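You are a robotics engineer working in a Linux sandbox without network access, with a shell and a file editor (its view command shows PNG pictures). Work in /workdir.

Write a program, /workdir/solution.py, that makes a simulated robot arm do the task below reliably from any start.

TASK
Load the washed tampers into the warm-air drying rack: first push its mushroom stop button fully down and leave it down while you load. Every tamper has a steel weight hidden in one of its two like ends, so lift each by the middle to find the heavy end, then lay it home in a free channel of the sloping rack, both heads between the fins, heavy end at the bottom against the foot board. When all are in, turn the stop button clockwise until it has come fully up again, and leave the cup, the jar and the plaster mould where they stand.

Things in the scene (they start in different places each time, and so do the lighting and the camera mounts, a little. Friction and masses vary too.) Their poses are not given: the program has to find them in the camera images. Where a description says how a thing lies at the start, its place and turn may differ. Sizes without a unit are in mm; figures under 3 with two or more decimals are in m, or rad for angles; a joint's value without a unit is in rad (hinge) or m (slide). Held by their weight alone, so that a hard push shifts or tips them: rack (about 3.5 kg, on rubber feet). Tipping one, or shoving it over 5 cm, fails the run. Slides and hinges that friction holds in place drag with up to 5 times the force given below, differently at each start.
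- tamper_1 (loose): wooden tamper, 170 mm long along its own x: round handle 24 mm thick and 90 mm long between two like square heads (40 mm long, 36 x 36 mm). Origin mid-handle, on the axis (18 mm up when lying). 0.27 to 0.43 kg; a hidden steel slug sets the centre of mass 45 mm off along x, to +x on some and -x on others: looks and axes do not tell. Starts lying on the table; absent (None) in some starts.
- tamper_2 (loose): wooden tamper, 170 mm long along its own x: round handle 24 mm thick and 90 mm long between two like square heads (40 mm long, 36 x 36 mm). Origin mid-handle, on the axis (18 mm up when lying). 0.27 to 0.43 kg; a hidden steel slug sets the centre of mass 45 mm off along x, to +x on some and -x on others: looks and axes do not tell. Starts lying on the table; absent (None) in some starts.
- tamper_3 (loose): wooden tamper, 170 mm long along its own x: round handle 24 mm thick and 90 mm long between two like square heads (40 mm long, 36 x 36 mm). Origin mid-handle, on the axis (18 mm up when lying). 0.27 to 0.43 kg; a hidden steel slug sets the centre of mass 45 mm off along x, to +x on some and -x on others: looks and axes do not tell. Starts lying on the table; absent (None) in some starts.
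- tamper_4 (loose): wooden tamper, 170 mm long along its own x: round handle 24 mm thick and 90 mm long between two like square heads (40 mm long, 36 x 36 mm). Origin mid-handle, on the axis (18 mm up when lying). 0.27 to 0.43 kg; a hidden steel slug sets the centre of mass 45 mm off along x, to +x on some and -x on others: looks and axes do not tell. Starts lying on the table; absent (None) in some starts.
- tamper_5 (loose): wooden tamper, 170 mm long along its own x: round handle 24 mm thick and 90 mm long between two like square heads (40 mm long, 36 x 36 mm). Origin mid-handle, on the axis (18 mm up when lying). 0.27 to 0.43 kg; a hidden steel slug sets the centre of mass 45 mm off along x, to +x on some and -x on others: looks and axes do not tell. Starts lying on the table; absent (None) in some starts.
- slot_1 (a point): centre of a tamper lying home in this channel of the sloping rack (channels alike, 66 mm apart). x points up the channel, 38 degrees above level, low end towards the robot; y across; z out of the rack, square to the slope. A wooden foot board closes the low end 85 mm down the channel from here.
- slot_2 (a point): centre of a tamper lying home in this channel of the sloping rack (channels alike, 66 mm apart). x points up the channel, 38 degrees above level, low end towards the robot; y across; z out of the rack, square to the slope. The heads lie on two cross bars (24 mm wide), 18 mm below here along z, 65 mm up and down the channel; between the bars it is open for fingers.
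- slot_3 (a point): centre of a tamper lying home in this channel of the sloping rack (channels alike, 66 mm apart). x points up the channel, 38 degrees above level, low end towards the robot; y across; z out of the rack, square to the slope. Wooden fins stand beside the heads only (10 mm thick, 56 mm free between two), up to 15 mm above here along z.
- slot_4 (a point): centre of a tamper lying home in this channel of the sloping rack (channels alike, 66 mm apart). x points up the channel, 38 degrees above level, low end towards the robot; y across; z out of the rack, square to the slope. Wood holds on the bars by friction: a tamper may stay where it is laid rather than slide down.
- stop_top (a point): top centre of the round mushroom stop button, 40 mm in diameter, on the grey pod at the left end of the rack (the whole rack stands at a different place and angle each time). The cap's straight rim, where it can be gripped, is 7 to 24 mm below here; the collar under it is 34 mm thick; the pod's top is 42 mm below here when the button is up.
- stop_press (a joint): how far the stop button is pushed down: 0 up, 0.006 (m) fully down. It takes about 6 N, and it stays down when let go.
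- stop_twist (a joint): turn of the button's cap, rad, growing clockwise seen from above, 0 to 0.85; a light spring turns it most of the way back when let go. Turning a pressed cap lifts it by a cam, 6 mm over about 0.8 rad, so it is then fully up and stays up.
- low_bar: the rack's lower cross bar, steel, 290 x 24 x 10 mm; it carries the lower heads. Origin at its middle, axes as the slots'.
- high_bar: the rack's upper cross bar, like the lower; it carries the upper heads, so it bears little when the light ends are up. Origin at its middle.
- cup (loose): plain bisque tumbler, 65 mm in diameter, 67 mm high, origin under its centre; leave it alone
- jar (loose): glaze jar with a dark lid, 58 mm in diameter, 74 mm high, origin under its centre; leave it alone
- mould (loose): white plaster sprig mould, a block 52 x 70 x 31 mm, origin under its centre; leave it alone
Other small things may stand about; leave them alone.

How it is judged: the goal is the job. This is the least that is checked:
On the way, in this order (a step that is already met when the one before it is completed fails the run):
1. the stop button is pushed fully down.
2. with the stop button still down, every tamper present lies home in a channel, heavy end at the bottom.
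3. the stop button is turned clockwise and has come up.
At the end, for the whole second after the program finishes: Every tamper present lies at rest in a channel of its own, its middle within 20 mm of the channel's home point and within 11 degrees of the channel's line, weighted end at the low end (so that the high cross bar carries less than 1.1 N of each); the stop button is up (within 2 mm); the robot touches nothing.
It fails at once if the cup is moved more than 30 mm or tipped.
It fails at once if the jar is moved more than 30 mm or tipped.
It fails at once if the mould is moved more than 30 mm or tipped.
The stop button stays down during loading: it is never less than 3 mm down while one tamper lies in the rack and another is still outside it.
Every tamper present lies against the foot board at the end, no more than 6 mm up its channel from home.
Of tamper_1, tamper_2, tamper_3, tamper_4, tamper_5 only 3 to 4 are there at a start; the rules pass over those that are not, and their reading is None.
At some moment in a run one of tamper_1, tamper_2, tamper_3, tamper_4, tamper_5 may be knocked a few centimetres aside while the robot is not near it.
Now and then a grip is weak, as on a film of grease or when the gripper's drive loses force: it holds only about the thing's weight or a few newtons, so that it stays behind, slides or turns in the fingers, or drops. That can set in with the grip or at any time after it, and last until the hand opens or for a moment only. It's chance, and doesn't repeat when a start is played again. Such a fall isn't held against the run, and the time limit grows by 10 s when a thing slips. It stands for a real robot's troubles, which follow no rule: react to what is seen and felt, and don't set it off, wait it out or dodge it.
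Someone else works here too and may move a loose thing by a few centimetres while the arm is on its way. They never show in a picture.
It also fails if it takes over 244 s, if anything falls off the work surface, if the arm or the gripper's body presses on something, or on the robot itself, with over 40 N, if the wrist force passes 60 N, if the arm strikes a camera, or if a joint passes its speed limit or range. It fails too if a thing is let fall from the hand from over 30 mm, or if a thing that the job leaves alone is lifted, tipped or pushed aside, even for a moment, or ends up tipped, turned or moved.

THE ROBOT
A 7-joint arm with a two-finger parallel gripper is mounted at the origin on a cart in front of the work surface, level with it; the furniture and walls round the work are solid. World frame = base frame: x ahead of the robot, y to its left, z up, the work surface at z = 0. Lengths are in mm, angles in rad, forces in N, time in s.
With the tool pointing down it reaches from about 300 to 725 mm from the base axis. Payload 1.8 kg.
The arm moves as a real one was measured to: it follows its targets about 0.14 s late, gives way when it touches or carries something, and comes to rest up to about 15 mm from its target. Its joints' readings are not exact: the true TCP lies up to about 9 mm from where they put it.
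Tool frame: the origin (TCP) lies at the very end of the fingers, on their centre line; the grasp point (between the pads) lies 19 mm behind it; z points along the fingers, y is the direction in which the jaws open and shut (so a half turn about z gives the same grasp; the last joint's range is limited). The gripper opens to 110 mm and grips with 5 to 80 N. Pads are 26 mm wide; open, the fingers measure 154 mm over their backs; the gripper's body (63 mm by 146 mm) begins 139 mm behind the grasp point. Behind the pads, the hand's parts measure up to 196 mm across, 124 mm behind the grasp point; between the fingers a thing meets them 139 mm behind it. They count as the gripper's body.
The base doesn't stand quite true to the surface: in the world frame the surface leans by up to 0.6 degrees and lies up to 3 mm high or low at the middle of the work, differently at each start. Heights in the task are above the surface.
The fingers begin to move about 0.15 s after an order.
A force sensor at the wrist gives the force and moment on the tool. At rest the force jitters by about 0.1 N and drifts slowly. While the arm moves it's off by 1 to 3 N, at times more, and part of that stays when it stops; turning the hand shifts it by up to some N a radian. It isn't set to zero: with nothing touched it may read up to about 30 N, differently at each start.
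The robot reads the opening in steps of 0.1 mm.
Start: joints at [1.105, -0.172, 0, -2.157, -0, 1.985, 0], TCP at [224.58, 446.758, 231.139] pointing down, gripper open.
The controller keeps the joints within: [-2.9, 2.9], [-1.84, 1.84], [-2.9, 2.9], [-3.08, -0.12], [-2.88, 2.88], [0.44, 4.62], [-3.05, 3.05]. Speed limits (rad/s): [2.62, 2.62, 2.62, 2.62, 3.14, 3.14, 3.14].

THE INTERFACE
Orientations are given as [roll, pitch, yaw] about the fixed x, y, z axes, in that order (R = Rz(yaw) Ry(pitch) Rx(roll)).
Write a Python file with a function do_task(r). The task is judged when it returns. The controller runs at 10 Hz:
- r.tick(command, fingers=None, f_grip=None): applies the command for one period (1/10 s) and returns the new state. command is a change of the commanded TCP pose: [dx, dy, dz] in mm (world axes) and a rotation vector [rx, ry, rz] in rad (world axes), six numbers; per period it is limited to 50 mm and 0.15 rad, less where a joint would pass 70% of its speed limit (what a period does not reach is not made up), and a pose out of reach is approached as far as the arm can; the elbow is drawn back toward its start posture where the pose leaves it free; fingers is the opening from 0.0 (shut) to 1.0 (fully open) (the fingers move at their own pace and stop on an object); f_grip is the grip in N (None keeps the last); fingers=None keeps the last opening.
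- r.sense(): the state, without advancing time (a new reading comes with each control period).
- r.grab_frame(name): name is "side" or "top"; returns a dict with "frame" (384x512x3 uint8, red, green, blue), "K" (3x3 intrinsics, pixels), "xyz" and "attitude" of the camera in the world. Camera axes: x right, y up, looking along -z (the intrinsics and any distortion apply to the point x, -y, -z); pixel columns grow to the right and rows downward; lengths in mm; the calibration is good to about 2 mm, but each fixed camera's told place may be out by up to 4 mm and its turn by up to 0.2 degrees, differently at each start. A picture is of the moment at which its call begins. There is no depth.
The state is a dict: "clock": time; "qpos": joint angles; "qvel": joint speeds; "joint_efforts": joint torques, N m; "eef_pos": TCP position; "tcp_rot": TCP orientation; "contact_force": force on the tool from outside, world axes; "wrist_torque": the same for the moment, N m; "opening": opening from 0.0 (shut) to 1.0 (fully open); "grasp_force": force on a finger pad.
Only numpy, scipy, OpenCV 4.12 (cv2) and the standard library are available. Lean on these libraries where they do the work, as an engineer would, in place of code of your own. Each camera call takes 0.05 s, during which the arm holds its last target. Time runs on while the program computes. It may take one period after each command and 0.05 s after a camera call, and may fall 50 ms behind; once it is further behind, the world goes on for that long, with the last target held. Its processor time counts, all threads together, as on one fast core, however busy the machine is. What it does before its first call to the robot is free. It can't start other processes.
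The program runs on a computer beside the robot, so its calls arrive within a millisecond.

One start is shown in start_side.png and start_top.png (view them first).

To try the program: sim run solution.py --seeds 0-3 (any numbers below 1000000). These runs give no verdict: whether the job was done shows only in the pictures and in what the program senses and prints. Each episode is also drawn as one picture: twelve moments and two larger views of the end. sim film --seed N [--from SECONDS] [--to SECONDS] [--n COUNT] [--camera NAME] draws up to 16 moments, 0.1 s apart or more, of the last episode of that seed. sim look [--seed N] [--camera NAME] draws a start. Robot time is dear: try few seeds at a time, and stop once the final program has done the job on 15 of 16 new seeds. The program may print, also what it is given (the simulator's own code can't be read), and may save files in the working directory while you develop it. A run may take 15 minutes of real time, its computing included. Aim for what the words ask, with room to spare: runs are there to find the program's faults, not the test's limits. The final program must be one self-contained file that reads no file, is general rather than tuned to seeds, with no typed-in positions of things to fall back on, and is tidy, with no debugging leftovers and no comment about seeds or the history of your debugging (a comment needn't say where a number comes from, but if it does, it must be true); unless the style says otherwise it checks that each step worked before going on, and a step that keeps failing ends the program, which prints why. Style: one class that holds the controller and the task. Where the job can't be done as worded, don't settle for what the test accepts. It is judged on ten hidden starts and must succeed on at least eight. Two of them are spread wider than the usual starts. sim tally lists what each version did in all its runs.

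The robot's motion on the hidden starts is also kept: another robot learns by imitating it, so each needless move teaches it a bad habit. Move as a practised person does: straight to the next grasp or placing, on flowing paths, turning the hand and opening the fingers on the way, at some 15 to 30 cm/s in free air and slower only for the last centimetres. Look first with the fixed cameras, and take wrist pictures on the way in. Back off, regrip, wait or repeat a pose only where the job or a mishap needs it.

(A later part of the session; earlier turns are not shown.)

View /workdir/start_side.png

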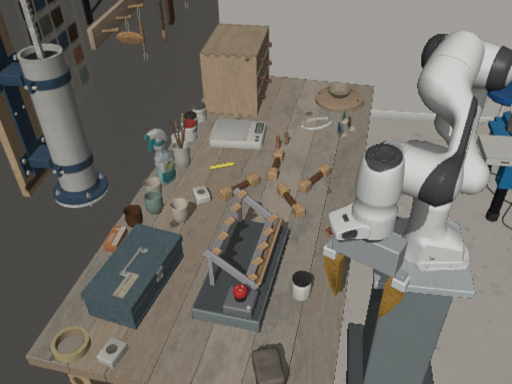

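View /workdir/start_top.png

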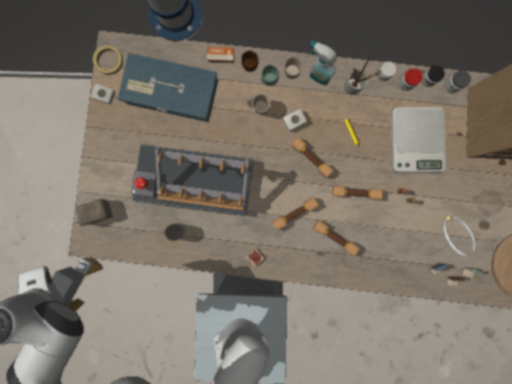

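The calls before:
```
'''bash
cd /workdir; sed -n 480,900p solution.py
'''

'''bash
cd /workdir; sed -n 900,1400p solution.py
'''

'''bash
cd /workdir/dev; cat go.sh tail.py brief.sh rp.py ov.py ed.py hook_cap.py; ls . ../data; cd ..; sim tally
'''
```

```text
        for left in chain(moves, (0, 0)):
            if left < within and not views:
                views.append(self.look("top"))
                moved = self.follow_rack(views[0])
            elif len(views) == 1:
                views.append(self.look("side"))
        return views, moved

    def learn_colours(self, view, shape, materials, hidden):
        for material, region in regions(view, shape, ~hidden).items():
            if material in materials:
                self.palette[view.name][material] = np.median(view.image[region], axis=0).tolist()

    def fit(self, views, shape_at, spread, hidden=None, framed=None, on_backdrop=False):
        """Parameters, starting from zero, for which the drawn shape best matches the pictures.

        shape_at(view, parameters) gives the shape; spread says how far each parameter may plausibly
        go; hidden(view) masks pixels; framed(shape) picks the solids round which to compare.
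        Also returns, for each view, the share of each material's pixels that show its colour."""
        panes = []
        for view in views:
            shape = shape_at(view, np.zeros(len(spread)))
            window, cut = window_round(view, framed(shape) if framed else shape, 6)
            usable = np.zeros(view.arm.shape, bool)
            usable[cut] = ~hidden(view)[cut] if hidden else True
            usable &= silhouette(view, shape, 5)
            around = usable & ~silhouette(view, shape, 2)
            if usable.sum() < 100 or not (on_backdrop or around.any()):
                continue
            if on_backdrop:
                behind = cv2.GaussianBlur(self.backdrop[view.name][cut], (0, 0), 0.6)
            else:
                behind = np.broadcast_to(np.median(view.image[around], axis=0), view.image[cut].shape)
            panes.append(SimpleNamespace(view=view, window=window, cut=cut, usable=usable, behind=behind,
                                         compared=np.flatnonzero(usable[cut]), palette=self.palette[view.name],
                                         seen=tints(cv2.GaussianBlur(view.image[cut], (0, 0), 0.6))))

        def residuals(values):
            rows = [0.7 * values / spread]
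            for pane in panes:
                colours = {material: (*colour, 255) for material, colour in pane.palette.items()}
                drawn = draw(pane.view, shape_at(pane.view, values), colours, pane.window, SUBPIXELS)
                drawn = cv2.resize(drawn, pane.seen.shape[1::-1], interpolation=cv2.INTER_AREA)
                drawn = cv2.GaussianBlur(drawn.astype(np.float32), (0, 0), np.hypot(BLUR[pane.view.name], 0.6))
                image = drawn[..., :3] + (1 - drawn[..., 3:] / 255) * pane.behind
                rows.append((tints(image) - pane.seen).reshape(-1, 3)[pane.compared].ravel())
            return np.concatenate(rows)

        def slopes(values):
            steps = np.divide(spread, 6)
            return approx_fprime(values - steps / 2, residuals, steps)

        best = least_squares(residuals, np.zeros(len(spread)), slopes, x_scale=spread, loss="soft_l1",
                             max_nfev=8, ftol=1e-3).x
        shares = {}
        for pane in panes:
            shares[pane.view.name] = share = {}
            for material, region in regions(pane.view, shape_at(pane.view, best), pane.usable).items():
                seen = pane.seen[region[pane.cut]]
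                off_own, off_behind = [np.linalg.norm((seen - tints(colour))[:, :2], axis=1) for colour in
                                       (np.float32(pane.palette[material]), pane.behind[region[pane.cut]])]
                share[material] = np.mean(off_own < np.minimum(3.0, off_behind + 0.5))
        return best, shares

    def find_rack(self, views):
        """Place the rack by its red cap and wooden board, and make the two cameras agree on it."""
        top = views[0]
        places, tint = plan_view(top, top.image, BUTTON[2] - 8)
        count, _, stats, centres = cv2.connectedComponentsWithStats((tint[..., 1] > 11).astype(np.uint8))
        warmth = np.ascontiguousarray(tints(top.image)[..., 0])
        board = np.array([(-75, y, 85) for y in range(-130, 131, 20)])
        base = np.array([(x, y, 40) for x in (0, 20) for y in range(-130, 231, 40)])
        guesses = []
        for k, yaw in product(range(1, count), np.arange(-1.2, 1.2, 0.02)):
            if 30 < stats[k, cv2.CC_STAT_AREA] < 200:
                origin = (places[round(centres[k, 1]), round(centres[k, 0])] - turn(UP * yaw) @ BUTTON) * (1, 1, 0)
                wood, grey = [sample(top, warmth, points @ turn(UP * yaw).T + origin).mean() for points in (board, base)]
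                guesses.append((wood - 2 * grey, *origin[:2], yaw))
        if not guesses or max(guesses)[0] < 3:
            raise RuntimeError("the rack is not to be seen")
        guess = np.array(max(guesses)[1:])

        fits = []
        for view in views:
            for _ in range(2):
                self.learn_colours(view, on_table(RACK, guess), dict(RACK), view.arm)
                guess = self.fit_rack(view, guess)[0]
            fits.append(guess)
        self.set_rack(np.mean(fits, axis=0))
        for view, result in zip(views, fits):
            self.camera_shift[view.name] = np.r_[(self.rack - result)[:2], 0]
            view.position = view.position + self.camera_shift[view.name]

    def fit_rack(self, view, guess):
        """The rack's (x, y, yaw) near a guess, and how well its parts then match."""
        busy = self.loaded + self.free_channels()[:1]
        channels = [("wood", box((-88, 92), (y - 26, y + 26), (-18, 25))) for y in np.take(CHANNELS, busy)]
        filled = on_table(placed(channels, turn([0, -SLOPE, 0]), UP * SLOT_HEIGHT), guess)
        hidden = view.arm | silhouette(view, filled) if self.count else view.arm
        change, shares = self.fit([view], lambda _, change: on_table(RACK, guess + change), (10, 10, 0.05),
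                                  lambda _: hidden)
        return guess + change, min(shares.get(view.name, {}).get(part, 1) for part in ("base", "steel", "wood"))

    def set_rack(self, rack):
        self.rack, self.rack_yaw = rack, rack[2]
        origin, rotation = np.r_[rack[:2], 0], turn(UP * rack[2])
        self.rack_shape = on_table(RACK, rack)
        self.button = origin + rotation @ BUTTON
        self.slot_axes = rotation @ turn([0, -SLOPE, 0])
        self.homes = [origin + rotation @ (0, across, SLOT_HEIGHT) for across in CHANNELS]

    def follow_rack(self, top):
        """Follow the rack in a top picture, since it may be shifted at any time; returns by how much it was."""
        def distance(one, other):
            return np.linalg.norm((one - other) * (1, 1, 120))

        rack, match = self.fit_rack(top, self.rack)
        if distance(rack, self.rack) < 3 and match > 0.6:
            return 0.0
        results = []
        for shift in ((0, 0), (22, 22), (-22, 22), (22, -22), (-22, -22)):
            rack = self.rack + (*shift, 0) if results else rack
            for _ in range(3):
                before, (rack, match) = rack, self.fit_rack(top, rack)
                if distance(rack, before) < 2:
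                    break
            results.append((match, *rack))
            if match > 0.67:
                break
        match, *rack = max(results)
        moved = distance(np.array(rack), self.rack)
        if match < 0.55 or moved < 3:
            return 0.0
        old_shape = self.rack_and_load()
        self.set_rack(np.array(rack))
        for name, view in self.cameras.items():
            pixels = [project(view, np.vstack([corners for part, corners in shape if part == "wood"]))
                      for shape in (old_shape, self.rack_shape)]
            warp, _ = cv2.estimateAffine2D(*np.float32(pixels))
            region = silhouette(view, old_shape + self.rack_and_load(), 4)
            self.backdrop[name][region] = cv2.warpAffine(self.backdrop[name], warp, (512, 384))[region]
        return moved

    def home_spot(self, channel):
        return np.r_[self.homes[channel], self.rack_yaw, SLOPE]

    def over_rack(self, place, margin=0):
        x, y, _ = turn(-UP * self.rack_yaw) @ (place[:3] - np.mean(self.homes, axis=0))
        return abs(x) < 100 + margin and -155 - margin < y < 245 + margin

    def cap_height(self, view):
        """Height of the middle of the red cap in a side picture, above the button's nominal top."""
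        window, cut = window_round(view, self.rack_shape[-1:], 6)
        redness = tints(cv2.resize(view.image[cut], None, fx=SUBPIXELS, fy=SUBPIXELS))[..., 1]
        outline = cv2.convexHull(cv2.findNonZero(np.uint8(redness > 0.58 * np.percentile(redness, 90))))
        moments = cv2.moments(outline)
        row = window[0, 1] + (moments["m01"] / moments["m00"] + 0.5) / SUBPIXELS - 0.5
        rows = project(view, np.array([self.button, self.button + UP]))[:, 1]
        return (row - rows[0]) / (rows[1] - rows[0])

    def spot_tampers(self, view):
        """Rough spots of the tampers on the table: a red-brown bar between two pale, warm heads."""
        places, tint = plan_view(view, view.image, self.axis_level + 4)
        inside = (np.hypot(places[..., 0], places[..., 1]) < 830) & (sample(view, view.arm, places) < 0.5)
        cells = np.argwhere(inside & (tint[..., 1] > np.median(tint[::4, ::4, 1]) + 2.2))
        yaws = np.arange(36) * np.pi / 36

        def around(points):
            offsets = np.array([complex(*point) for point in points])[:, None] * np.exp(1j * yaws) / CELL
            rows = np.clip(cells[:, 0, None] + np.round(offsets.real).astype(int)[:, None], 0, tint.shape[0] - 1)
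            columns = np.clip(cells[:, 1, None] + np.round(offsets.imag).astype(int)[:, None], 0, tint.shape[1] - 1)
            return tint[rows, columns]

        handle = around([(-18, 0), (0, 0), (18, 0)])
        heads = around(product((-74, -60, 60, 74), (-6, 6)))
        beside = np.median(around(product((-14, 0, 14), (-34, 34))), axis=0)
        score = np.minimum.reduce([(handle[..., 1].min(0) - np.maximum(heads[..., 1].max(0), beside[..., 1])) / 1.5,
                                   (heads[..., 2].min(0) - handle[..., 2].min(0)) / 0.5,
                                   heads[..., 0].min(0) - beside[..., 0] + 0.7])
        found = []
        for k in np.argsort(-score.max(1)):
            if score[k].max() < 1:
                break
            spot = np.r_[places[tuple(cells[k])][:2], self.axis_level, yaws[score[k].argmax()], 0]
            if all(apart(spot, other) > 35 for other in found):
                found.append(spot)
        return [spot for spot in found if not self.over_rack(spot)]

    def neighbours(self, spot):
        return [solid for other in self.lying if apart(spot, other) > 35 for solid in tamper_shape(other)]

    def out_of_sight(self, view, others=()):
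        """Pixels in which the arm, the rack or other tampers may hide the table."""
        return view.arm | silhouette(view, [*self.rack_and_load(), *others], 1)

    def refine_tamper(self, views, spot, free=(0, 1, 3)):
        """Exact spot of a tamper on the table, and whether the pictures bear it out."""
        basis, others = np.eye(5)[list(free)], self.neighbours(spot)
        change, shares = self.fit(views, lambda view, change: far_first(view, tamper_shape(spot + change @ basis)),
                                  basis @ (10, 10, 7, 0.15, 0.15), lambda view: self.out_of_sight(view, others))
        return spot + change @ basis, all(part > 0.5 for share in shares.values() for part in share.values())

    def share_in_sight(self, view, spot):
        outline = silhouette(view, tamper_shape(spot))
        return 1 - np.sum(outline & self.out_of_sight(view)) / max(outline.sum(), 1)

    def find_tampers(self, views):
        """Count and place the tampers at the start, and learn their colours and the table's height."""
        def learn():
            shape = [solid for spot in self.lying for solid in tamper_shape(spot)]
            for view in views:
                self.learn_colours(view, far_first(view, shape), dict(TAMPER), self.out_of_sight(view))

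        self.lying = self.spot_tampers(views[0])
        self.count = len(self.lying)
        if not 0 < self.count <= len(CHANNELS):
            raise RuntimeError(f"{self.count} tampers are to be seen")
        learn()
        self.lying = [self.refine_tamper(views, spot, (0, 1, 2, 3))[0] for spot in self.lying]
        learn()
        weights = [self.share_in_sight(views[1], spot) ** 2 + 0.01 for spot in self.lying]
        self.axis_level = np.average([spot[2] for spot in self.lying], weights=weights)
        for spot in self.lying:
            spot[2] = self.axis_level

    def survey(self, top):
        """Bring the list of tampers on the table up to date, and note what else stands about."""
        seen = self.spot_tampers(top)
        known, self.lying = self.lying, []
        for spot in known:
            match = min(seen, key=lambda other: apart(spot, other), default=None)
            if match is None or apart(spot, match) > 50:
                if self.share_in_sight(top, spot) < 0.3 or self.refine_tamper([top], spot)[1]:
                    self.lying.append(spot)
            elif apart(spot, match) < 11 and abs(wrap(spot[3] - match[3], np.pi)) < 0.17:
                self.lying.append(spot)
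        self.lying += [self.refine_tamper([top], spot)[0] for spot in seen
                       if all(apart(spot, other) > 35 for other in self.lying)]
        places, tint = plan_view(top, self.backdrop["top"], 25)
        usual = np.median(tint[::4, ::4][np.hypot(places[::4, ::4, 0] - 500, places[::4, ::4, 1] + 250) < 300], axis=0)
        strange = (tint[..., 0] < 0.62 * usual[0]) | (tint[..., 2] > usual[2] + 0.8)
        self.clutter = places[::2, ::2][strange[::2, ::2]]

    def gap_to_board(self, views, channel):
        """How far up a channel from home the pictures show its tamper; None if none lies there."""
        home = self.home_spot(channel)
        others = [solid for other in self.loaded if other != channel for solid in tamper_shape(self.home_spot(other))]
        fittings = [solid for solid in self.rack_shape if solid[0] != "wood"]
        fins = [solid for solid in self.rack_shape if solid[0] == "wood"]

        def shape_at(view, change):
            tamper = tamper_shape(home + np.r_[self.slot_axes[:, :2] @ change[:2], change[2], 0])
            return fittings + far_first(view, fins + tamper + others)

        change, shares = self.fit(views, shape_at, (7, 7, 0.08), lambda view: view.arm,
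                                  framed=lambda _: tamper_shape(home))
        there = any(all(share.get(part, 1) > 0.6 for part in dict(TAMPER)) and "head" in share
                    for share in shares.values()) and all(share.get("head", 1) > 0.5 for share in shares.values())
        return change[0] if there and change[0] > -6 and abs(change[1]) < 15 else None

    def sight_fingers(self, view):
        """Correct the hand's place, across the line of sight, from one picture of the fingers."""
        ray = view.hand[:3] - view.position
        across = np.linalg.svd(ray[None])[2][1:]
        shape = far_first(view, placed(hand_shape(view.opening), attitude(view.hand), view.hand[:3]))
        tips = [("finger", box((-14, 14), (-view.opening / 2 - 20, view.opening / 2 + 20), (-50, 0)))]
        tips = placed(tips, attitude(view.hand), view.hand[:3])
        self.learn_colours(view, shape, ("finger", "body"), view.links)
        change, shares = self.fit([view], lambda _, change: placed(shape, np.eye(3), change @ across), (10, 10),
                                  framed=lambda _: tips, on_backdrop=True)
        if shares.get(view.name, {}).get("finger", 0) > 0.75 and np.linalg.norm(change) < 22:
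            self.correct_hand(across, change, 1.2)

    def sight_load(self, views, hold):
        """How the tamper sits in the fingers, or None if it is not seen there; corrects the hand's place.

        A hold gives the tamper's centre and axes in the tool frame, x towards its light end."""
        def hold_at(guess, change):
            return SimpleNamespace(axes=turn([0, change[5], 0]) @ guess.axes,
                                   centre=guess.centre + (change[3], 0, change[4]))

        def held_shape(view, held, shift=0):
            shape = hand_shape(view.opening + 3) + placed(TAMPER, held.axes, held.centre)
            return far_first(view, placed(shape, attitude(view.hand), view.hand[:3] + shift))

        for view in views:
            self.learn_colours(view, held_shape(view, hold), ("finger", "body"), view.links)
        # If it is not where it was, it has most likely swung and slid towards its heavy end.
        for swing, slide in ((0, 0), (0.3, 8), (0.6, 8), (0.6, 25), (0.9, 15), (0, 25), (0, -25)):
            axes = hold.axes @ turn([0, -swing, 0])
            guess = SimpleNamespace(axes=axes, centre=hold.centre - slide * axes[:, 0])
            change, shares = self.fit(views, lambda view, change: held_shape(view, hold_at(guess, change), change[:3]),
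                                      (7, 7, 7, 10, 10, 0.15), on_backdrop=True,
                                      framed=lambda shape: [solid for solid in shape if solid[0] == "head"])
            if len(shares) == 2 and all(share.get(part, 1) > 0.75 for share in shares.values() for part in dict(TAMPER)):
                self.correct_hand(np.eye(3), change[:3], 0.7)
                return hold_at(guess, change)
        return None

    def locate_stray(self, views):
        """Spot of a tamper that lies or stands anyhow in or beside the rack, or None."""
        known = [solid for spot in self.lying for solid in tamper_shape(spot)]
        known += [solid for solid in self.rack_and_load() if solid[0] in dict(TAMPER)]
        middle = np.mean(self.homes, axis=0) * (1, 1, 0)
        centres = middle + box(np.arange(-200, 201, 8), np.arange(-330, 301, 8), np.arange(16, 210, 8))
        maps = []
        for view in views:
            unknown = view.arm | silhouette(view, known, 1) if known else view.arm
            seen, palette = tints(view.image)[..., :2], self.palette[view.name]
            near = [np.linalg.norm(seen - tints(np.float32(palette[part]))[:2], axis=-1) for part in ("handle", "head")]
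            maps.append([np.where(unknown, 0.4, np.exp(-(distance / 2) ** 2)) for distance in near])
        likely = sum(sample(view, np.maximum(handle, 0.3 * head), centres.reshape(-1, 25, 3)).ravel()
                     for view, (handle, head) in zip(views, maps))
        centres = centres[np.argsort(-likely)[:400]]
        angles = [(yaw, incline) for incline in np.arange(0, 1.6, 0.17)
                  for yaw in np.arange(0, 2 * np.pi, 0.17 / max(np.cos(incline), 0.1))]
        directions = np.array([spot_axes((0, 0, 0, *pair))[:, 0] for pair in angles])
        score = 0
        for view, (handle, head) in zip(views, maps):
            for distance in (-76, -55, -28, -12, 12, 28, 55, 76):
                score += sample(view, handle if abs(distance) < 40 else head, centres[:, None] + distance * directions)
        score[centres[:, 2, None] - 85 * directions[:, 2] < -8] = 0
        k, j = np.unravel_index(np.argmax(score), score.shape)
        spot = np.r_[centres[k], angles[j]]
        scene = self.rack_and_load()

        def shape_at(view, change):
            return scene[:1] + far_first(view, scene[1:] + tamper_shape(spot + change))

        for _ in range(2):
            change, shares = self.fit(views, shape_at, (10, 10, 10, 0.15, 0.15), lambda view: view.arm,
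                                      framed=lambda _: tamper_shape(spot))
            spot = spot + change
        return spot if shares and all(share.get("head", 0) > 0.6 for share in shares.values()) else None

    # ------------------------------------------------------------ the stop button

    def approach_button(self, height, yaw, end_speed, **orders):
        """Travel to a height above the button, checking the places of rack and fingers on the way.

        Returns the pictures."""
        for _ in range(TRIES):
            goal = np.r_[self.button + height * UP, 0, 0, yaw]
            moves = self.travel(self.route(goal, least_rise=10, least_drop=80), end_speed, **orders)
            views, moved = self.look_on_the_way(moves, 75)
            self.sight_fingers(views[1])
            if moved < 5:
                break
        return views

    def press_button(self):
        for _ in range(TRIES):
            self.approach_button(30, azimuth(self.button), 2.5 * CREEP, opening=0, grip=40)
            top = np.r_[self.button, self.target[3:]]
            self.move([shifted(top, 9 * UP)], end_speed=CREEP, speed=2.5 * CREEP)
            rest = self.resting_force()
            while self.target[2] > top[2] - 25:
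                self.step(shifted(self.target, -UP * CREEP * PERIOD))
                if self.state["contact_force"][2] - rest[2] > (4 if self.hand()[2] < top[2] + 8 else 8):
                    break
            pressed = abs(self.hand()[2] - top[2]) < 12 and self.push_home(rest)
            self.ease_off()
            if pressed:
                return
            if self.cap_height(self.rise_from_button()[1]) - self.cap_up < 1 - BUTTON_TRAVEL:
                return
        raise RuntimeError("the stop button would not go down")

    def rise_from_button(self):
        """Leave the button upwards; returns pictures from there."""
        return self.look_on_the_way(self.travel([shifted(self.target, 95 * UP)]), 1)[0]

    def push_home(self, rest):
        """Press until the button has gone its travel and stands against a rising force."""
        start, trace = self.hand()[2], []
        for _ in range(30):
            self.step(shifted(self.target, -6 * UP), yielding=[UP])
            force = self.state["contact_force"][2] - rest[2]
            depth = start - self.hand()[2] - 0.05 * force
            trace.append((depth, force))
            if depth > BUTTON_TRAVEL + 6:
                return False
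            stalled = any(depth - before < 0.4 and force - earlier > 4 for before, earlier in trace[-4:])
            if (stalled and depth > BUTTON_TRAVEL - 2.5) or force > 40:
                if depth < BUTTON_TRAVEL - 3.5:
                    return False
                self.correct_hand(UP, self.button[2] - BUTTON_TRAVEL - (start - depth), 1.5)
                return True
        return False

    def release_button(self):
        """Turn the button up; returns whether all the tampers are still home, without turning it if not."""
        for _ in range(TRIES):
            yaws = [yaw for yaw in self.rack_yaw + TWIST / 2 + np.pi / 2 * np.arange(-2, 3)
                    if -WRIST_RANGE < azimuth(self.button) - yaw < WRIST_RANGE - TWIST]
            yaw = min(yaws, key=lambda yaw: abs(yaw - self.target[5]))
            views = self.approach_button(22, yaw, 2.5 * CREEP, opening=66)
            at_stop = False
            if self.lower(np.r_[self.button - (BUTTON_TRAVEL + 22) * UP, 0, 0, yaw]):
                if not self.check_load(views, self.loaded):
                    self.rise_from_button()
                    return False
                self.close(30)
                at_stop = self.opening() > 30 and self.twist()
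                self.wait(3, opening=66)
            views = self.rise_from_button()
            if self.cap_height(views[1]) - self.cap_up > (-3.5 if at_stop else -1.2):
                self.button_down = False
                return self.check_load(views, self.loaded)
        raise RuntimeError("the stop button would not come up")

    def twist(self):
        """Turn the gripped cap clockwise, rising with it; whether its end stop was felt."""
        self.ease_off()
        start, rest = self.hand()[5], self.state["wrist_torque"][2]
        turned = self.target + (0, 0, BUTTON_TRAVEL, 0, 0, -TWIST)
        for _ in self.travel([turned], speed=0.7 * SPEED, yielding=[UP]):
            if start - self.hand()[5] > 0.8 and self.state["wrist_torque"][2] - rest > 0.5:
                return True
        self.wait(2, yielding=[UP])
        return self.state["wrist_torque"][2] - rest > 0.4
```

```text
        return self.state["wrist_torque"][2] - rest > 0.4

    # ------------------------------------------------------------ picking up

    def lower(self, goal):
        """Bring the open fingers down round a thing; False if they land on something early."""
        rest, (_, jaws, inward) = self.resting_force(), attitude(goal).T
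        self.empty_moments = [self.wrist_reading()]
        for _ in chain(self.travel([shifted(goal, -9 * inward)], CREEP, 2.5 * CREEP, jaws),
                       self.travel([goal], 0, CREEP, jaws)):
            left = (goal - self.hand())[:3] @ inward
            if (rest - self.state["contact_force"]) @ inward > (7 if left > 8 else 4):
                self.ease_off()
                return left < 8
            self.empty_moments.append(self.wrist_reading())
        return True

    def close(self, grip):
        self.wait(1, opening=0, grip=grip)
        for _ in range(6):
            self.wait(1, yielding=np.eye(3))
            if self.state["grasp_force"] > 0.8 * grip:
                break
        self.snug_opening = self.opening()

    def wrist_reading(self):
        """Time, moment at the wrist, the tool's axis and the speed of the hand's bulk."""
        motion, axis = self.jacobian() @ self.state["qvel"], attitude(self.hand())[:, 2]
        return self.state["clock"], 1000 * self.state["wrist_torque"], axis, motion[:3] - 200 * np.cross(motion[3:], axis)

    def holding(self):
        return self.opening() > 8 and self.state["grasp_force"] > 0.5

    def slipping(self):
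        return abs(self.opening() - self.snug_opening) > 0.8 or self.state["grasp_force"] < 0.6 * GRIP_FORCE

    def half_turned_yaw(self, channel):
        """The half turn from the rack's yaw, made the way round that the last joint has room for."""
        return self.rack_yaw + (np.pi if azimuth(self.homes[channel]) > self.rack_yaw - 0.05 else -np.pi)

    def choose_grasp(self, spot, channel, leans=(0.0,), slides=(0, 10, -10)):
        """Pose and opening for a tamper that keep the hand clear of its neighbours.

        A lean tips the hand about the jaws' axis, its back towards the end that the spot's x points at."""
        tree = cKDTree(np.vstack([scatter(self.rack_and_load() + self.neighbours(spot), 12), self.clutter]))
        axes = spot_axes(spot)
        ends = np.array([self.rack_yaw, self.half_turned_yaw(channel)])
        yaws = [yaw for yaw in wrap(spot[3]) + np.pi * np.arange(-2, 3) if abs(azimuth(spot) - yaw) < WRIST_RANGE]
        yaw = min(yaws, key=lambda yaw: abs(yaw - self.target[5]) + 2 * np.abs(yaw - ends).mean())
        upright = axes @ turn(UP * (yaw - spot[3])) @ TOOL_DOWN
        best = None
        for lean, roll, slide, narrowing in product(leans, (0, 0.08, -0.08, 0.16, -0.16), slides, (0, 8)):
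            penalty = 35 * abs(roll) + 10 * abs(lean - leans[0]) + 0.2 * abs(slide - slides[0]) + 0.5 * narrowing
            if best and best.worth >= 14 - penalty:
                continue
            thickness = 24 if abs(slide) < 45 else 36
            opening = thickness + 28 - narrowing
            rotation = turn(axes[:, 1] * lean) @ turn(axes[:, 0] * roll) @ upright
            depth = GRIP_DEPTH - abs(roll) * opening / 2 - 9 * min(abs(lean), 0.6)
            pose = make_pose(spot[:3] + slide * axes[:, 0] + depth * rotation[:, 2], rotation, yaw)
            room = self.clearance(tree, scatter(hand_shape(opening), 22), [pose, shifted(pose, -25 * rotation[:, 2])])
            worth = min(room, 14) - penalty - 100 * (not in_reach(pose))
            if best is None or worth > best.worth:
                best = SimpleNamespace(pose=pose, opening=opening, thickness=thickness, worth=worth,
                                       entry=shifted(pose, -45 * rotation[:, 2]))
        return best

    def reach_for(self, spot, channel):
        """Travel to just above a tamper, watching it on the way; its spot and grasp, or None if it is lost."""
        for _ in range(TRIES):
            grasp = self.choose_grasp(spot, channel)
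            checks = [150, 30]
            for left in self.travel(self.route(grasp.entry), 2.5 * CREEP, opening=grasp.opening):
                if not checks or left > checks[0]:
                    continue
                checks = [distance for distance in checks if distance < left]
                screened = np.mean(silhouette(self.cameras["side"], self.rack_and_load())[
                    silhouette(self.cameras["side"], tamper_shape(spot))]) > 0.2
                view = self.look("top" if screened and checks else "side")
                if not checks:
                    self.sight_fingers(view)
                seen = self.follow_tamper(view, spot)
                if seen is None:
                    return None
                change = seen - spot
                if np.linalg.norm(change * (1, 1, 0, 65, 0)) > 11:
                    self.lying = [seen] + [other for other in self.lying if apart(spot, other) > 35]
                    spot = seen
                    break
                if not checks:
                    grasp.pose = grasp.pose + np.r_[change[:3], 0, 0, change[3]]
                    spot = seen
            else:
                return spot, grasp
        return None

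    def follow_tamper(self, view, spot):
        """Where a picture shows the tamper that was at a spot; None if it is gone."""
        seen, there = self.refine_tamper([view], spot)
        if there and apart(seen, spot) > 11:
            seen, there = self.refine_tamper([view], seen)
        in_sight = self.share_in_sight(view, seen)
        if there and (in_sight > 0.6 or (in_sight > 0.3 and apart(seen, spot) > 14)):
            return seen
        if in_sight < (0.6 if there else 0.4):
            return spot
        for other in sorted(self.spot_tampers(view), key=lambda other: apart(spot, other)):
            if apart(spot, other) < 100 and all(apart(other, known) > 35 or apart(spot, known) < 35 for known in self.lying):
                return self.refine_tamper([view], other)[0]
        return None

    def lift(self, spot):
        """Lift the gripped tamper straight up and feel which end is the heavy one; returns the hold."""
        start, axes = self.hand(), spot_axes(spot)
        rotation, aside = attitude(start), np.zeros(3)
        if len(self.clutter):
            outline = scatter(tamper_shape(spot), 6) * (1, 1, 0)
            gaps, nearest = cKDTree(self.clutter * (1, 1, 0)).query(outline)
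            if 0 < gaps.min() < 14:
                aside = (outline[gaps.argmin()] - self.clutter[nearest[gaps.argmin()]] * (1, 1, 0)) * 5 / gaps.min()
        self.ease_off()
        self.preload = self.preload - SAG * UP
        readings = []
        for _ in self.travel([shifted(self.target, aside + rise * UP) for rise in (8, 90)], 5 * CREEP, 5 * CREEP):
            if self.hand()[2] > start[2] + 4:
                readings.append(self.wrist_reading())
        while len(readings) < 5:
            self.step(shifted(self.target, 10 * UP))
            readings.append(self.wrist_reading())
        if self.heavy_lever(spot, start, readings) > 0:
            axes = axes @ turn(UP * np.pi)
        axes = rotation.T @ axes
        squared = turn(-UP * wrap(np.arctan2(axes[1, 0], axes[0, 0]), np.pi)) if abs(axes[2, 0]) < 0.8 else np.eye(3)
        return SimpleNamespace(axes=squared @ axes, centre=rotation.T @ (spot[:3] - start[:3]) * (1, 0, 1))

    def heavy_lever(self, spot, gripped_at, readings):
        """How far the centre of mass lies from a tamper's middle, along the spot's yaw."""
        level = turn(UP * spot[3])
        moment = steady_moment(readings, TAMPER_WEIGHT) - steady_moment(self.empty_moments[-7:], 0)
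        return moment @ level[:, 1] / TAMPER_WEIGHT - (spot[:3] - gripped_at[:3]) @ level[:, 0]

    def pick_up(self, spot, grasp):
        """Grip and lift a tamper from just above it; the hold, or None if the grip did not take."""
        if not self.lower(grasp.pose):
            return None
        self.close(GRIP_FORCE)
        self.look_round()
        if self.slipping() or not grasp.thickness - 8 < self.opening() < grasp.thickness + 4:
            self.open_and_rise(grasp.opening)
            return None
        self.lying = [other for other in self.lying if apart(spot, other) > 35]
        return self.lift(spot)

    def open_and_rise(self, opening):
        self.wait(3, opening=opening, yielding=np.eye(3))
        self.ease_off()
        self.move([shifted(self.target, -45 * attitude(self.target)[:, 2])], end_speed=3 * CREEP)

    def regrip(self, spot, grasp, hold, channel):
        """Put the tamper back and take it with the hand leaning, so that a near channel is in reach."""
        spot = np.r_[spot[:3], azimuth(attitude(grasp.pose) @ hold.axes[:, 0]), 0]
        for lean in (0.2, 0.35, 0.5):
            leaning = SimpleNamespace(axes=hold.axes @ turn([0, -lean, 0]), centre=hold.centre)
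            if in_reach(self.laying_pose(channel, leaning, -3)):
                break
        self.lower(shifted(grasp.pose, UP))
        self.wait(3, opening=grasp.opening, yielding=np.eye(3))
        self.ease_off()
        grasp = self.choose_grasp(spot, channel, (lean,))
        self.move([shifted(self.target, 15 * UP), shifted(grasp.pose, -20 * attitude(grasp.pose)[:, 2])],
                  end_speed=CREEP, opening=grasp.opening)
        return self.pick_up(spot, grasp)

    # ------------------------------------------------------------ laying in the rack

    def laying_pose(self, channel, hold, along=0.0, above=0.0):
        """Pose that holds the tamper a way up its channel and out of the rack."""
        rotation = self.slot_axes @ hold.axes.T
        position = self.homes[channel] + self.slot_axes @ (along, 0, above) - rotation @ hold.centre
        return make_pose(position, rotation, (self.rack_yaw + self.half_turned_yaw(channel)) / 2)

    def can_lay(self, channel, hold):
        pose = self.laying_pose(channel, hold)
        tree = cKDTree(scatter(self.rack_shape, 6))
        return self.clearance(tree, scatter(hand_shape(RELEASE_OPENING), 8), [pose]) > 3

    def carry(self, channel, hold):
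        """Bring the tamper over its channel; the hold as seen there, or None if it cannot be laid."""
        def moves():
            route = self.route(self.laying_pose(channel, hold, *HOVER), placed(TAMPER, hold.axes, hold.centre))
            for left in self.travel(route, 2 * CREEP):
                if self.slipping():
                    return
                yield left

        views, moved = self.look_on_the_way(moves(), 28)
        if self.slipping():
            return self.line_up(channel, hold)
        seen = self.sight_load(views, hold)
        if seen is None or (moved < 8 and seen.axes[:, 0] @ hold.axes[:, 0] > np.cos(0.15)):
            return seen
        return self.line_up(channel, seen)

    def line_up(self, channel, hold):
        """After a slip or a bump over the rack, see how things stand and line the tamper up again."""
        if not self.over_rack(self.target, -20):
            return None
        self.ease_off()
        if self.holding():
            self.move([shifted(self.target, UP * np.clip(self.homes[channel][2] + 75 - self.target[2], 1, 70))])
        for _ in range(TRIES):
            if not self.holding():
                return None
            self.snug_opening = self.opening()
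            hold = self.sight_load(self.look_on_the_way((), 1)[0], hold)
            if hold is None or not self.can_lay(channel, hold):
                return None
            hover = self.laying_pose(channel, hold, *HOVER)
            if np.linalg.norm(pose_change(self.target, hover) * (1, 1, 0.3, 100, 100, 100)) < 15:
                return hold
            self.move(self.route(hover, placed(TAMPER, hold.axes, hold.centre), 5, 10))
        return None

    def seat(self, channel, hold):
        """Lower the tamper between the fins and home; False if it slips or bumps on the way."""
        rest, self.snug_opening = self.resting_force(), self.opening()
        way_in = [self.laying_pose(channel, hold, *place) for place in ((28, 42), (5, 8))]
        for _ in self.travel(way_in, CREEP, 2.2 * CREEP, self.slot_axes[:, 1]):
            if abs(self.opening() - self.snug_opening) > 0.8 or np.linalg.norm(self.state["contact_force"] - rest) > 8:
                return False
        return self.push_to_board(channel, hold)

    def push_to_board(self, channel, hold):
        """Bring the tamper down to the bars and push it against the foot board; False if it does not get there.

        The arm can be very stiff square to the slope, so that way goes by sight and not by force."""
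        up_channel, _, out = self.slot_axes.T
        home = self.laying_pose(channel, hold)
        rest, trace = self.resting_force(), []
        for _ in range(30):
            force = self.state["contact_force"] - rest
            along, _, above = (self.hand() - home)[:3] @ self.slot_axes
            aim_along, _, aim_above = (self.target - home)[:3] @ self.slot_axes
            trace.append(along)
            stalled = len(trace) > 2 and trace[-3] - along < 0.6 and along - aim_along > 7
            on_board = (stalled and along < 3.5) or force @ up_channel > (6 if along < 6 else 12) or along < -6
            on_bars = above < 4.5 or force @ out > 5
            if (on_bars and on_board) or np.linalg.norm(force) > 15 or not self.holding():
                break
            push = -3 * (not on_board) * up_channel - np.clip(aim_above - 2, 0, 3) * out
            yielding = [direction for direction, near in ((up_channel, along < 2), (out, above < 2.5)) if near]
            self.step(shifted(self.target, push), yielding=yielding)
        return self.holding() and along < 8 and above < 9

    def withdraw(self):
        """Let go in a channel and draw the fingers out; returns pictures taken on the way."""
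        self.ease_off()
        self.wait(2, opening=RELEASE_OPENING)
        for uphill in (0, 8, 16):
            clear = shifted(self.target, -34 * attitude(self.target)[:, 2] + uphill * self.slot_axes[:, 0])
            if in_reach(clear):
                break
        halfway = (self.target + clear) / 2
        moves = self.travel([halfway, shifted(clear, 8 * UP), shifted(clear, 65 * UP)], 4 * CREEP, 4 * CREEP)
        return [self.remember(view) for view in self.look_on_the_way(moves, 32)[0]]

    def check_load(self, views, channels):
        """Whether the tampers in these channels are home; those that are not are noted for putting right."""
        gaps = {channel: self.gap_to_board(views, channel) for channel in channels}
        self.loaded = [channel for channel in self.loaded if gaps.get(channel, 0) is not None]
        self.gaps.update({channel: gap for channel, gap in gaps.items() if gap is not None and gap > 4})
        return all(gap is not None and gap <= 4 for gap in gaps.values())

    # ------------------------------------------------------------ mishaps

    def nudge_home(self, channel, gap):
        """Grip a tamper that lies too far up its channel and slide it down."""
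        for lean in (0, 0.2, 0.35, 0.5):
            hold = SimpleNamespace(axes=TOOL_DOWN @ turn([0, -lean, 0]), centre=-GRIP_DEPTH * UP)
            if in_reach(self.laying_pose(channel, hold)):
                break
        grip = self.laying_pose(channel, hold, gap)
        self.move(self.route(shifted(grip, -45 * attitude(grip)[:, 2])), end_speed=CREEP, opening=RELEASE_OPENING)
        if self.lower(grip):
            self.close(GRIP_FORCE)
            self.push_to_board(channel, hold)
        self.check_load(self.withdraw(), [channel])

    def free_place(self, heavy):
        """The nearest place on the table with room for a tamper whose heavy end points a given way."""
        taken = scatter(self.rack_shape + [solid for spot in self.lying for solid in tamper_shape(spot)], 12)
        tree = cKDTree(np.vstack([taken, self.clutter])[:, :2])
        places = np.array([(radius * np.cos(angle), radius * np.sin(angle))
                           for radius in range(400, 641, 20) for angle in np.arange(-1.0, 1.0, 0.04)])
        lengthwise = np.linspace(-85, 115, 9)[:, None, None] * heavy[:2]
        room = np.minimum(tree.query(places + lengthwise)[0].min(0),
                          cKDTree(scatter(self.rack_shape, 20)[:, :2]).query(places)[0] - 50)
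        worth = np.minimum(room, 75) - 0.05 * np.linalg.norm(places - self.target[:2], axis=1)
        return np.r_[places[worth.argmax()], self.axis_level - GRIP_DEPTH]

    def set_down(self, hold):
        """Lay a tamper that may hang askew on the table, swinging it flat about its lower end.

        Returns whether it is still in the hand on arriving."""
        yaw = self.target[5]
        heavy = turn(UP * yaw)[:, 0] * -np.sign(hold.axes[0, 0])
        flat = np.r_[self.free_place(heavy), 0, 0, yaw]
        length = 85 + abs(hold.centre[0]) if abs(hold.axes[2, 0]) < 0.8 else 150
        arc = [shifted(flat, length * ((1 - np.cos(angle)) * heavy + np.sin(angle) * UP))
               for angle in np.linspace(np.arcsin(min(abs(hold.axes[2, 0]) + 0.85, 1)), 0, 6)]
        hanging = [("head", box((-70, 70), (-18, 18), (0, length + 15)))]
        for _ in self.travel(self.route(shifted(arc[0], 35 * UP), hanging), 2 * CREEP):
            if not self.holding():
                return False
        rest, grip = self.resting_force(), None
        for _ in self.travel(arc, speed=2 * CREEP):
            push = self.state["contact_force"][2] - rest[2]
            if push > 15 or not self.holding():
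                break
            if push > 2.5 and grip is None:
                grip = 8
                self.wait(1, grip=grip)
        self.open_and_rise(52)
        self.lying.append(np.r_[flat[:2] + (length - 85) * heavy[:2], self.axis_level, yaw, 0])
        return True

    def take_stock(self):
        """After a mishap, look until every tamper is accounted for; returns one that is in the rack anyhow."""
        over_table = self.homes[-1] + turn(UP * self.rack_yaw) @ (-40, -260, 0)
        viewpoints = [np.r_[place[:2], 250, 0, 0, self.target[5] / 2] for place in (self.homes[1], over_table)]
        if self.over_rack(self.target, 40):
            viewpoints.reverse()
        for viewpoint in viewpoints * 2:
            self.move(self.route(viewpoint, least_drop=0), opening=52)
            views = self.look_round()
            self.follow_rack(views[0])
            self.survey(views[0])
            if len(self.lying) + len(self.loaded) >= self.count:
                return None
            stray = None if self.over_rack(viewpoint) else self.locate_stray(views)
            if stray is not None:
                return stray
        raise RuntimeError("a tamper is nowhere to be seen")

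    # ------------------------------------------------------------ the job

    def free_channels(self):
        """Channels fill from the far side, so that no tamper is carried over another."""
        return [channel for channel in range(len(CHANNELS)) if channel not in self.loaded]

    def fetch(self, channel):
        """Pick up the nearest tamper on the table so that it can go into a channel; the hold or None."""
        reached = self.reach_for(min(self.lying, key=lambda spot: apart(spot, self.target)), channel)
        hold = None if reached is None else self.pick_up(*reached)
        if hold and not self.slipping() and not in_reach(self.laying_pose(channel, hold)):
            return self.regrip(*reached, hold, channel)
        return hold

    def fetch_stray(self, spot, channel):
        """Take a fallen tamper out of the rack, by its handle or, if it stands steeply, by its upper head."""
        if spot[4] < 0:
            spot = spot * (1, 1, 1, 1, -1) + (0, 0, 0, np.pi, 0)
        if spot[4] < 1.0:
            grasp = self.choose_grasp(spot, channel, np.linspace(0, spot[4], 4), (0, 10, -10, 20, -20))
        else:
            grasp = self.choose_grasp(spot, channel, (spot[4], spot[4] - 0.3), (65,))
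        if grasp.worth < -20:
            raise RuntimeError("a fallen tamper is out of reach")
        self.move(self.route(grasp.entry), end_speed=CREEP, opening=grasp.opening)
        return self.pick_up(spot, grasp)

    def lay(self, channel, hold):
        """Take a lifted tamper to its channel; whether it is then seen to lie there."""
        upright = abs(hold.axes[2, 0]) > 0.8
        seen = None if self.slipping() or upright else self.carry(channel, hold)
        for _ in range(TRIES):
            if seen is None:
                break
            if self.seat(channel, seen):
                views = self.withdraw()
                self.loaded.append(channel)
                self.check_load(views, [channel])
                self.survey(views[0])
                return channel in self.loaded
            seen = self.line_up(channel, seen)
        return False

    def load_next(self):
        """Load one tamper; False after a mishap, with the hand empty again."""
        stray = self.take_stock() if len(self.lying) + len(self.loaded) < self.count or self.unsure else None
        channel = self.free_channels()[0]
        hold = self.fetch(channel) if stray is None else self.fetch_stray(stray, channel)
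        laid = hold is not None and self.lay(channel, hold)
        self.unsure = not (laid or (hold is not None and self.holding() and self.set_down(hold)))
        return laid

    def run(self):
        views = self.look_round()
        self.find_rack(views)
        self.cap_up = self.cap_height(views[1])
        self.find_tampers(views)
        self.survey(views[0])
        mishaps = 0
        while mishaps <= 2 * TRIES and self.state["clock"] < TIME_LIMIT:
            if not self.button_down:
                self.press_button()
                self.button_down = True
            elif self.gaps:
                self.nudge_home(*self.gaps.popitem())
                mishaps += 1
            elif len(self.loaded) < self.count:
                mishaps += not self.load_next()
            elif self.release_button():
                return
        raise RuntimeError("a tamper would not go home in the rack")


def do_task(r):
    try:
        RackLoader(r).run()
    except RuntimeError as trouble:
        print("Stopped:", trouble)
```

```text
#!/bin/bash
cd /workdir; cat solution.py dev/tail.py $2 > dev/logged.py; sim run dev/logged.py --seeds $1 > /tmp/o.txt; python3 - <<'P'
import re,os
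t=open('/tmp/o.txt').read()
for s,h in re.findall(r"seed (\d+): .*?ID (\w{6})",t,re.S): os.rename(f'data/r_{h}.pkl',f'data/run{s}.pkl')
t=re.sub(r"\n\s+ID \w+","",t).replace("peaks (forces smoothed over 0.04 s; joint_speed as a share of its limit): ","").replace("\n  {"," {").replace("\n  printed:\n   ","")
print(re.sub(r"\nseed \d+ drawn, picture: /workdir/"," ",t))
P

# ---- development logging
import pickle,sys,hashlib,time,traceback
np.set_printoptions(suppress=True,precision=1,linewidth=200)
class Rec:
    def __init__(s,r): s.r=r;s.log=[];s.fr=[];s.ev=[];s.L=None;s.t=time.process_time()
    def sense(s): return s.r.sense()
    def who(s):
        f=sys._getframe(2);n=[]
        while f and len(n)<3:
            if f.f_code.co_name not in('step','travel','move','wait','w','steps','look','<listcomp>'):n.append(f.f_code.co_name)
            f=f.f_back
        return n[0]
    def tick(s,c,f=None,g=None):
        st=s.r.tick(c,f,g);L=s.L;s.log.append(dict(st,who=s.who(),target=L.target,miss=L.last_miss,off=L.error_map()@L.errors,cmd=c));return st
    def grab_frame(s,n):
        f=s.r.grab_frame(n);s.fr.append((n,f,s.L.state,s.who(),s.L.hand(s.L.since_reading)));return f
def do_task(r):
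    R=Rec(r);L=RackLoader(R);R.L=L
    def fmt(x):
        if isinstance(x,SimpleNamespace):
            if hasattr(x,'centre'):return 'hold%s pitch %.1f'%(x.centre,np.degrees(np.arcsin(x.axes[2,0])))
            return str(vars(x))[:120]
        if isinstance(x,(tuple,list)):return '('+', '.join(map(fmt,x))+')'
        if isinstance(x,dict):return '{'+' '.join(k+':'+fmt(v) for k,v in x.items())+'}'
        if isinstance(x,(float,np.floating)):return '%.2f'%x
        return str(x)
    def wrapm(n):
        m=getattr(L,n)
        def w(*a,**k):
            o=m(*a,**k);who=sys._getframe(1).f_code.co_name
            R.ev.append('%.1f %s<%s %s'%(L.state['clock'],n,who,fmt(o) if n!='correct_hand' else 'd=%s off=%s'%(np.array(a[1]),L.error_map()@L.errors)));return o
        setattr(L,n,w)
    for n in dir(L):
        if n in('fit','correct_hand','cap_height','push_home','lower','lift','sight_load','seat','reach_for','load_one','heavy_lever','set_down','gap_to_board','nudge_home','spot_tampers','pick_up','carry','line_up','follow_rack','twist','regrip','take_stock','follow_tamper','free_place','locate_stray'):wrapm(n)
    HOOK(L,R)
    try:L.run();print('DONE')
    except RuntimeError as e:print('Stopped:',e)
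    except Exception:print(traceback.format_exc())
    finally:
        h=hashlib.md5(np.asarray(R.fr[0][1]['xyz']).tobytes()).hexdigest()[:6];print('ID',h)
        pickle.dump((R.log,R.fr,R.ev,{k:getattr(L,k,None) for k in('homes','slot_axes','button','rack_yaw','camera_shift','palette','rack_shape')}),open('data/r_%s.pkl'%h,'wb'))
def HOOK(L,R):pass
for i in "$@"; do echo "== $i"; python3 /workdir/dev/show.py $i | grep -v "fit<\(find\|refine\|cap\|sight_f\|fit_rack\)\|spot_t\|follow_tamper<reach_for \[\|reach_for<\|lower<.* True\|lift<fetch\|lift<pick\|carry<\|pick_up<.*hold\|follow_rack.* 0.00\|cap_h\|seat<lay True\|correct_hand\|gap_to_board<\|sight_load<carry h\|fit<gap\|home<press_button True" | sed 's/{top:{base[^}]*}.*//; s/ body:[0-9.]*//g; s/ finger:[0-9.]*//g'; done
from ov import *
def replay(n):
    log,fr,ev,D=pickle.load(open(f'../data/run{n}.pkl','rb'))
    L=S.RackLoader(Fake(fr[0][2],fr[0][1],fr[1][1]));v=L.look_round();L.find_rack(v);L.find_tampers(v)
    def view(t,name):
        f=min([f for f in fr if f[0]==name],key=lambda f:abs(f[2]['clock']-t));L.state=f[2];L.robot.f[name]=f[1];L.hand=lambda *a:f[4];return L.look(name)
    return L,view,log,fr
from offline import *
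def overlay(view,shape,z=6,m=8,frame=None,img=None):
    w,cut=S.window_round(view,frame or shape,m);im=cv2.resize((view.image if img is None else img)[cut][...,::-1].clip(0,255).astype('u1'),None,fx=z,fy=z,interpolation=cv2.INTER_CUBIC)
    for mat,c in shape:
        p=((S.project(view,c)-w[0]+.5)*z-.5).round().astype('i4');cv2.polylines(im,[cv2.convexHull(p)],True,dict(finger=(255,255,0),body=(255,0,255)).get(mat,(0,255,0)),1)
    return im
def sheet(rows,name='/tmp/a.png'):
    R=[]
    for r in rows:
        h=max(i.shape[0] for i in r);R.append(np.hstack([np.pad(i,((0,h-i.shape[0]+3),(0,3),(0,0))) for i in r]))
    w=max(r.shape[1] for r in R);cv2.imwrite(name,np.vstack([np.pad(r,((0,0),(0,w-r.shape[1]),(0,0))) for r in R]))
if __name__=='__main__':
  rows=[]
  for i in(2,5,9):
    L,v=start(i);L.lying=L.spot_tampers(v[0]);ly=[L.refine_tamper(v,s,('head','handle')) for s in L.lying]
    sh=[x for s in ly for x in L.lying_shape(s)];rows.append([overlay(v[0],sh,5),overlay(v[1],sh,7)])
    print({k:(np.round(c),S.tints(np.float32(c))) for k,c in L.palette['side'].items() if k in('head','handle','table')})
  sheet(rows)
class Ed:
    def __init__(s,p='/workdir/solution.py'): s.p=p;s.s=open(p).read()
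    def rep(s,a,b):
        assert s.s.count(a)==1,(s.s.count(a),a)
        s.s=s.s.replace(a,b)
    def between(s,a,b,new):
        assert s.s.count(a)==1,(s.s.count(a),a)
        i=s.s.index(a);j=s.s.index(b,i) if b else len(s.s);s.s=s.s[:i]+new+s.s[j:]
    def save(s): open(s.p,'w').write(s.s)
def HOOK(L,R):
    run=L.run
    def r2():
        run();L.move([shifted(L.target,np.array([-60,-250,130]))]);L.wait(3);print('cap clear of the hand %.1f'%(L.cap_height(L.look('side'))-L.cap_up))
    L.run=r2
.:
brief.sh
c.py
d1.py
det.py
ed.py
exp1.py
exp2.py
fing.py
go.sh
grab.py
hook_cap.py
ikm.py
kn.py
logged.py
mom.py
offline.py
ov.py
rack.json
rackfit.py
rk.py
rp.py
sheet.py
show.py
st.py
tail.py
v1.py

../data:
exp1.pkl
exp2.pkl
run1.pkl
run10.pkl
run2.pkl
run3.pkl
run4.pkl
run5.pkl
run6.pkl
run7.pkl
run8.pkl
run9.pkl
s0.pkl
s1.pkl
s10.pkl
s11.pkl
s12.pkl
s13.pkl
s14.pkl
s15.pkl
s16.pkl
s17.pkl
s18.pkl
s19.pkl
s2.pkl
s3.pkl
s4.pkl
s5.pkl
s6.pkl
s7.pkl
s8.pkl
s9.pkl
version 1, dev/grab.py: 20 runs, on seeds 0-19; peak wrist force 0 N, highest fall 0 mm, largest shift of a thing to be left alone 0 mm
version 2, dev/exp1.py: 1 runs, on seeds 1; peak wrist force 18 N, highest fall 4 mm, largest shift of a thing to be left alone 0 mm
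version 3, dev/exp2.py: 1 runs, on seeds 1; peak wrist force 1 N, highest fall 0 mm, largest shift of a thing to be left alone 0 mm
version 4, dev/logged.py: 1 runs, on seeds 1; peak wrist force 37 N, highest fall 0 mm, largest shift of a thing to be left alone 0 mm
version 5, dev/logged.py: 4 runs, on seeds 1-4; peak wrist force 29 N, highest fall 0 mm, largest shift of a thing to be left alone 0 mm
version 6, dev/logged.py: 4 runs, on seeds 1-4; peak wrist force 27 N, highest fall 1 mm, largest shift of a thing to be left alone 0 mm
version 7, dev/logged.py: 6 runs, on seeds 5-10; peak wrist force 27 N, highest fall 8 mm, largest shift of a thing to be left alone 0 mm
The program as it stands hasn't run.
```

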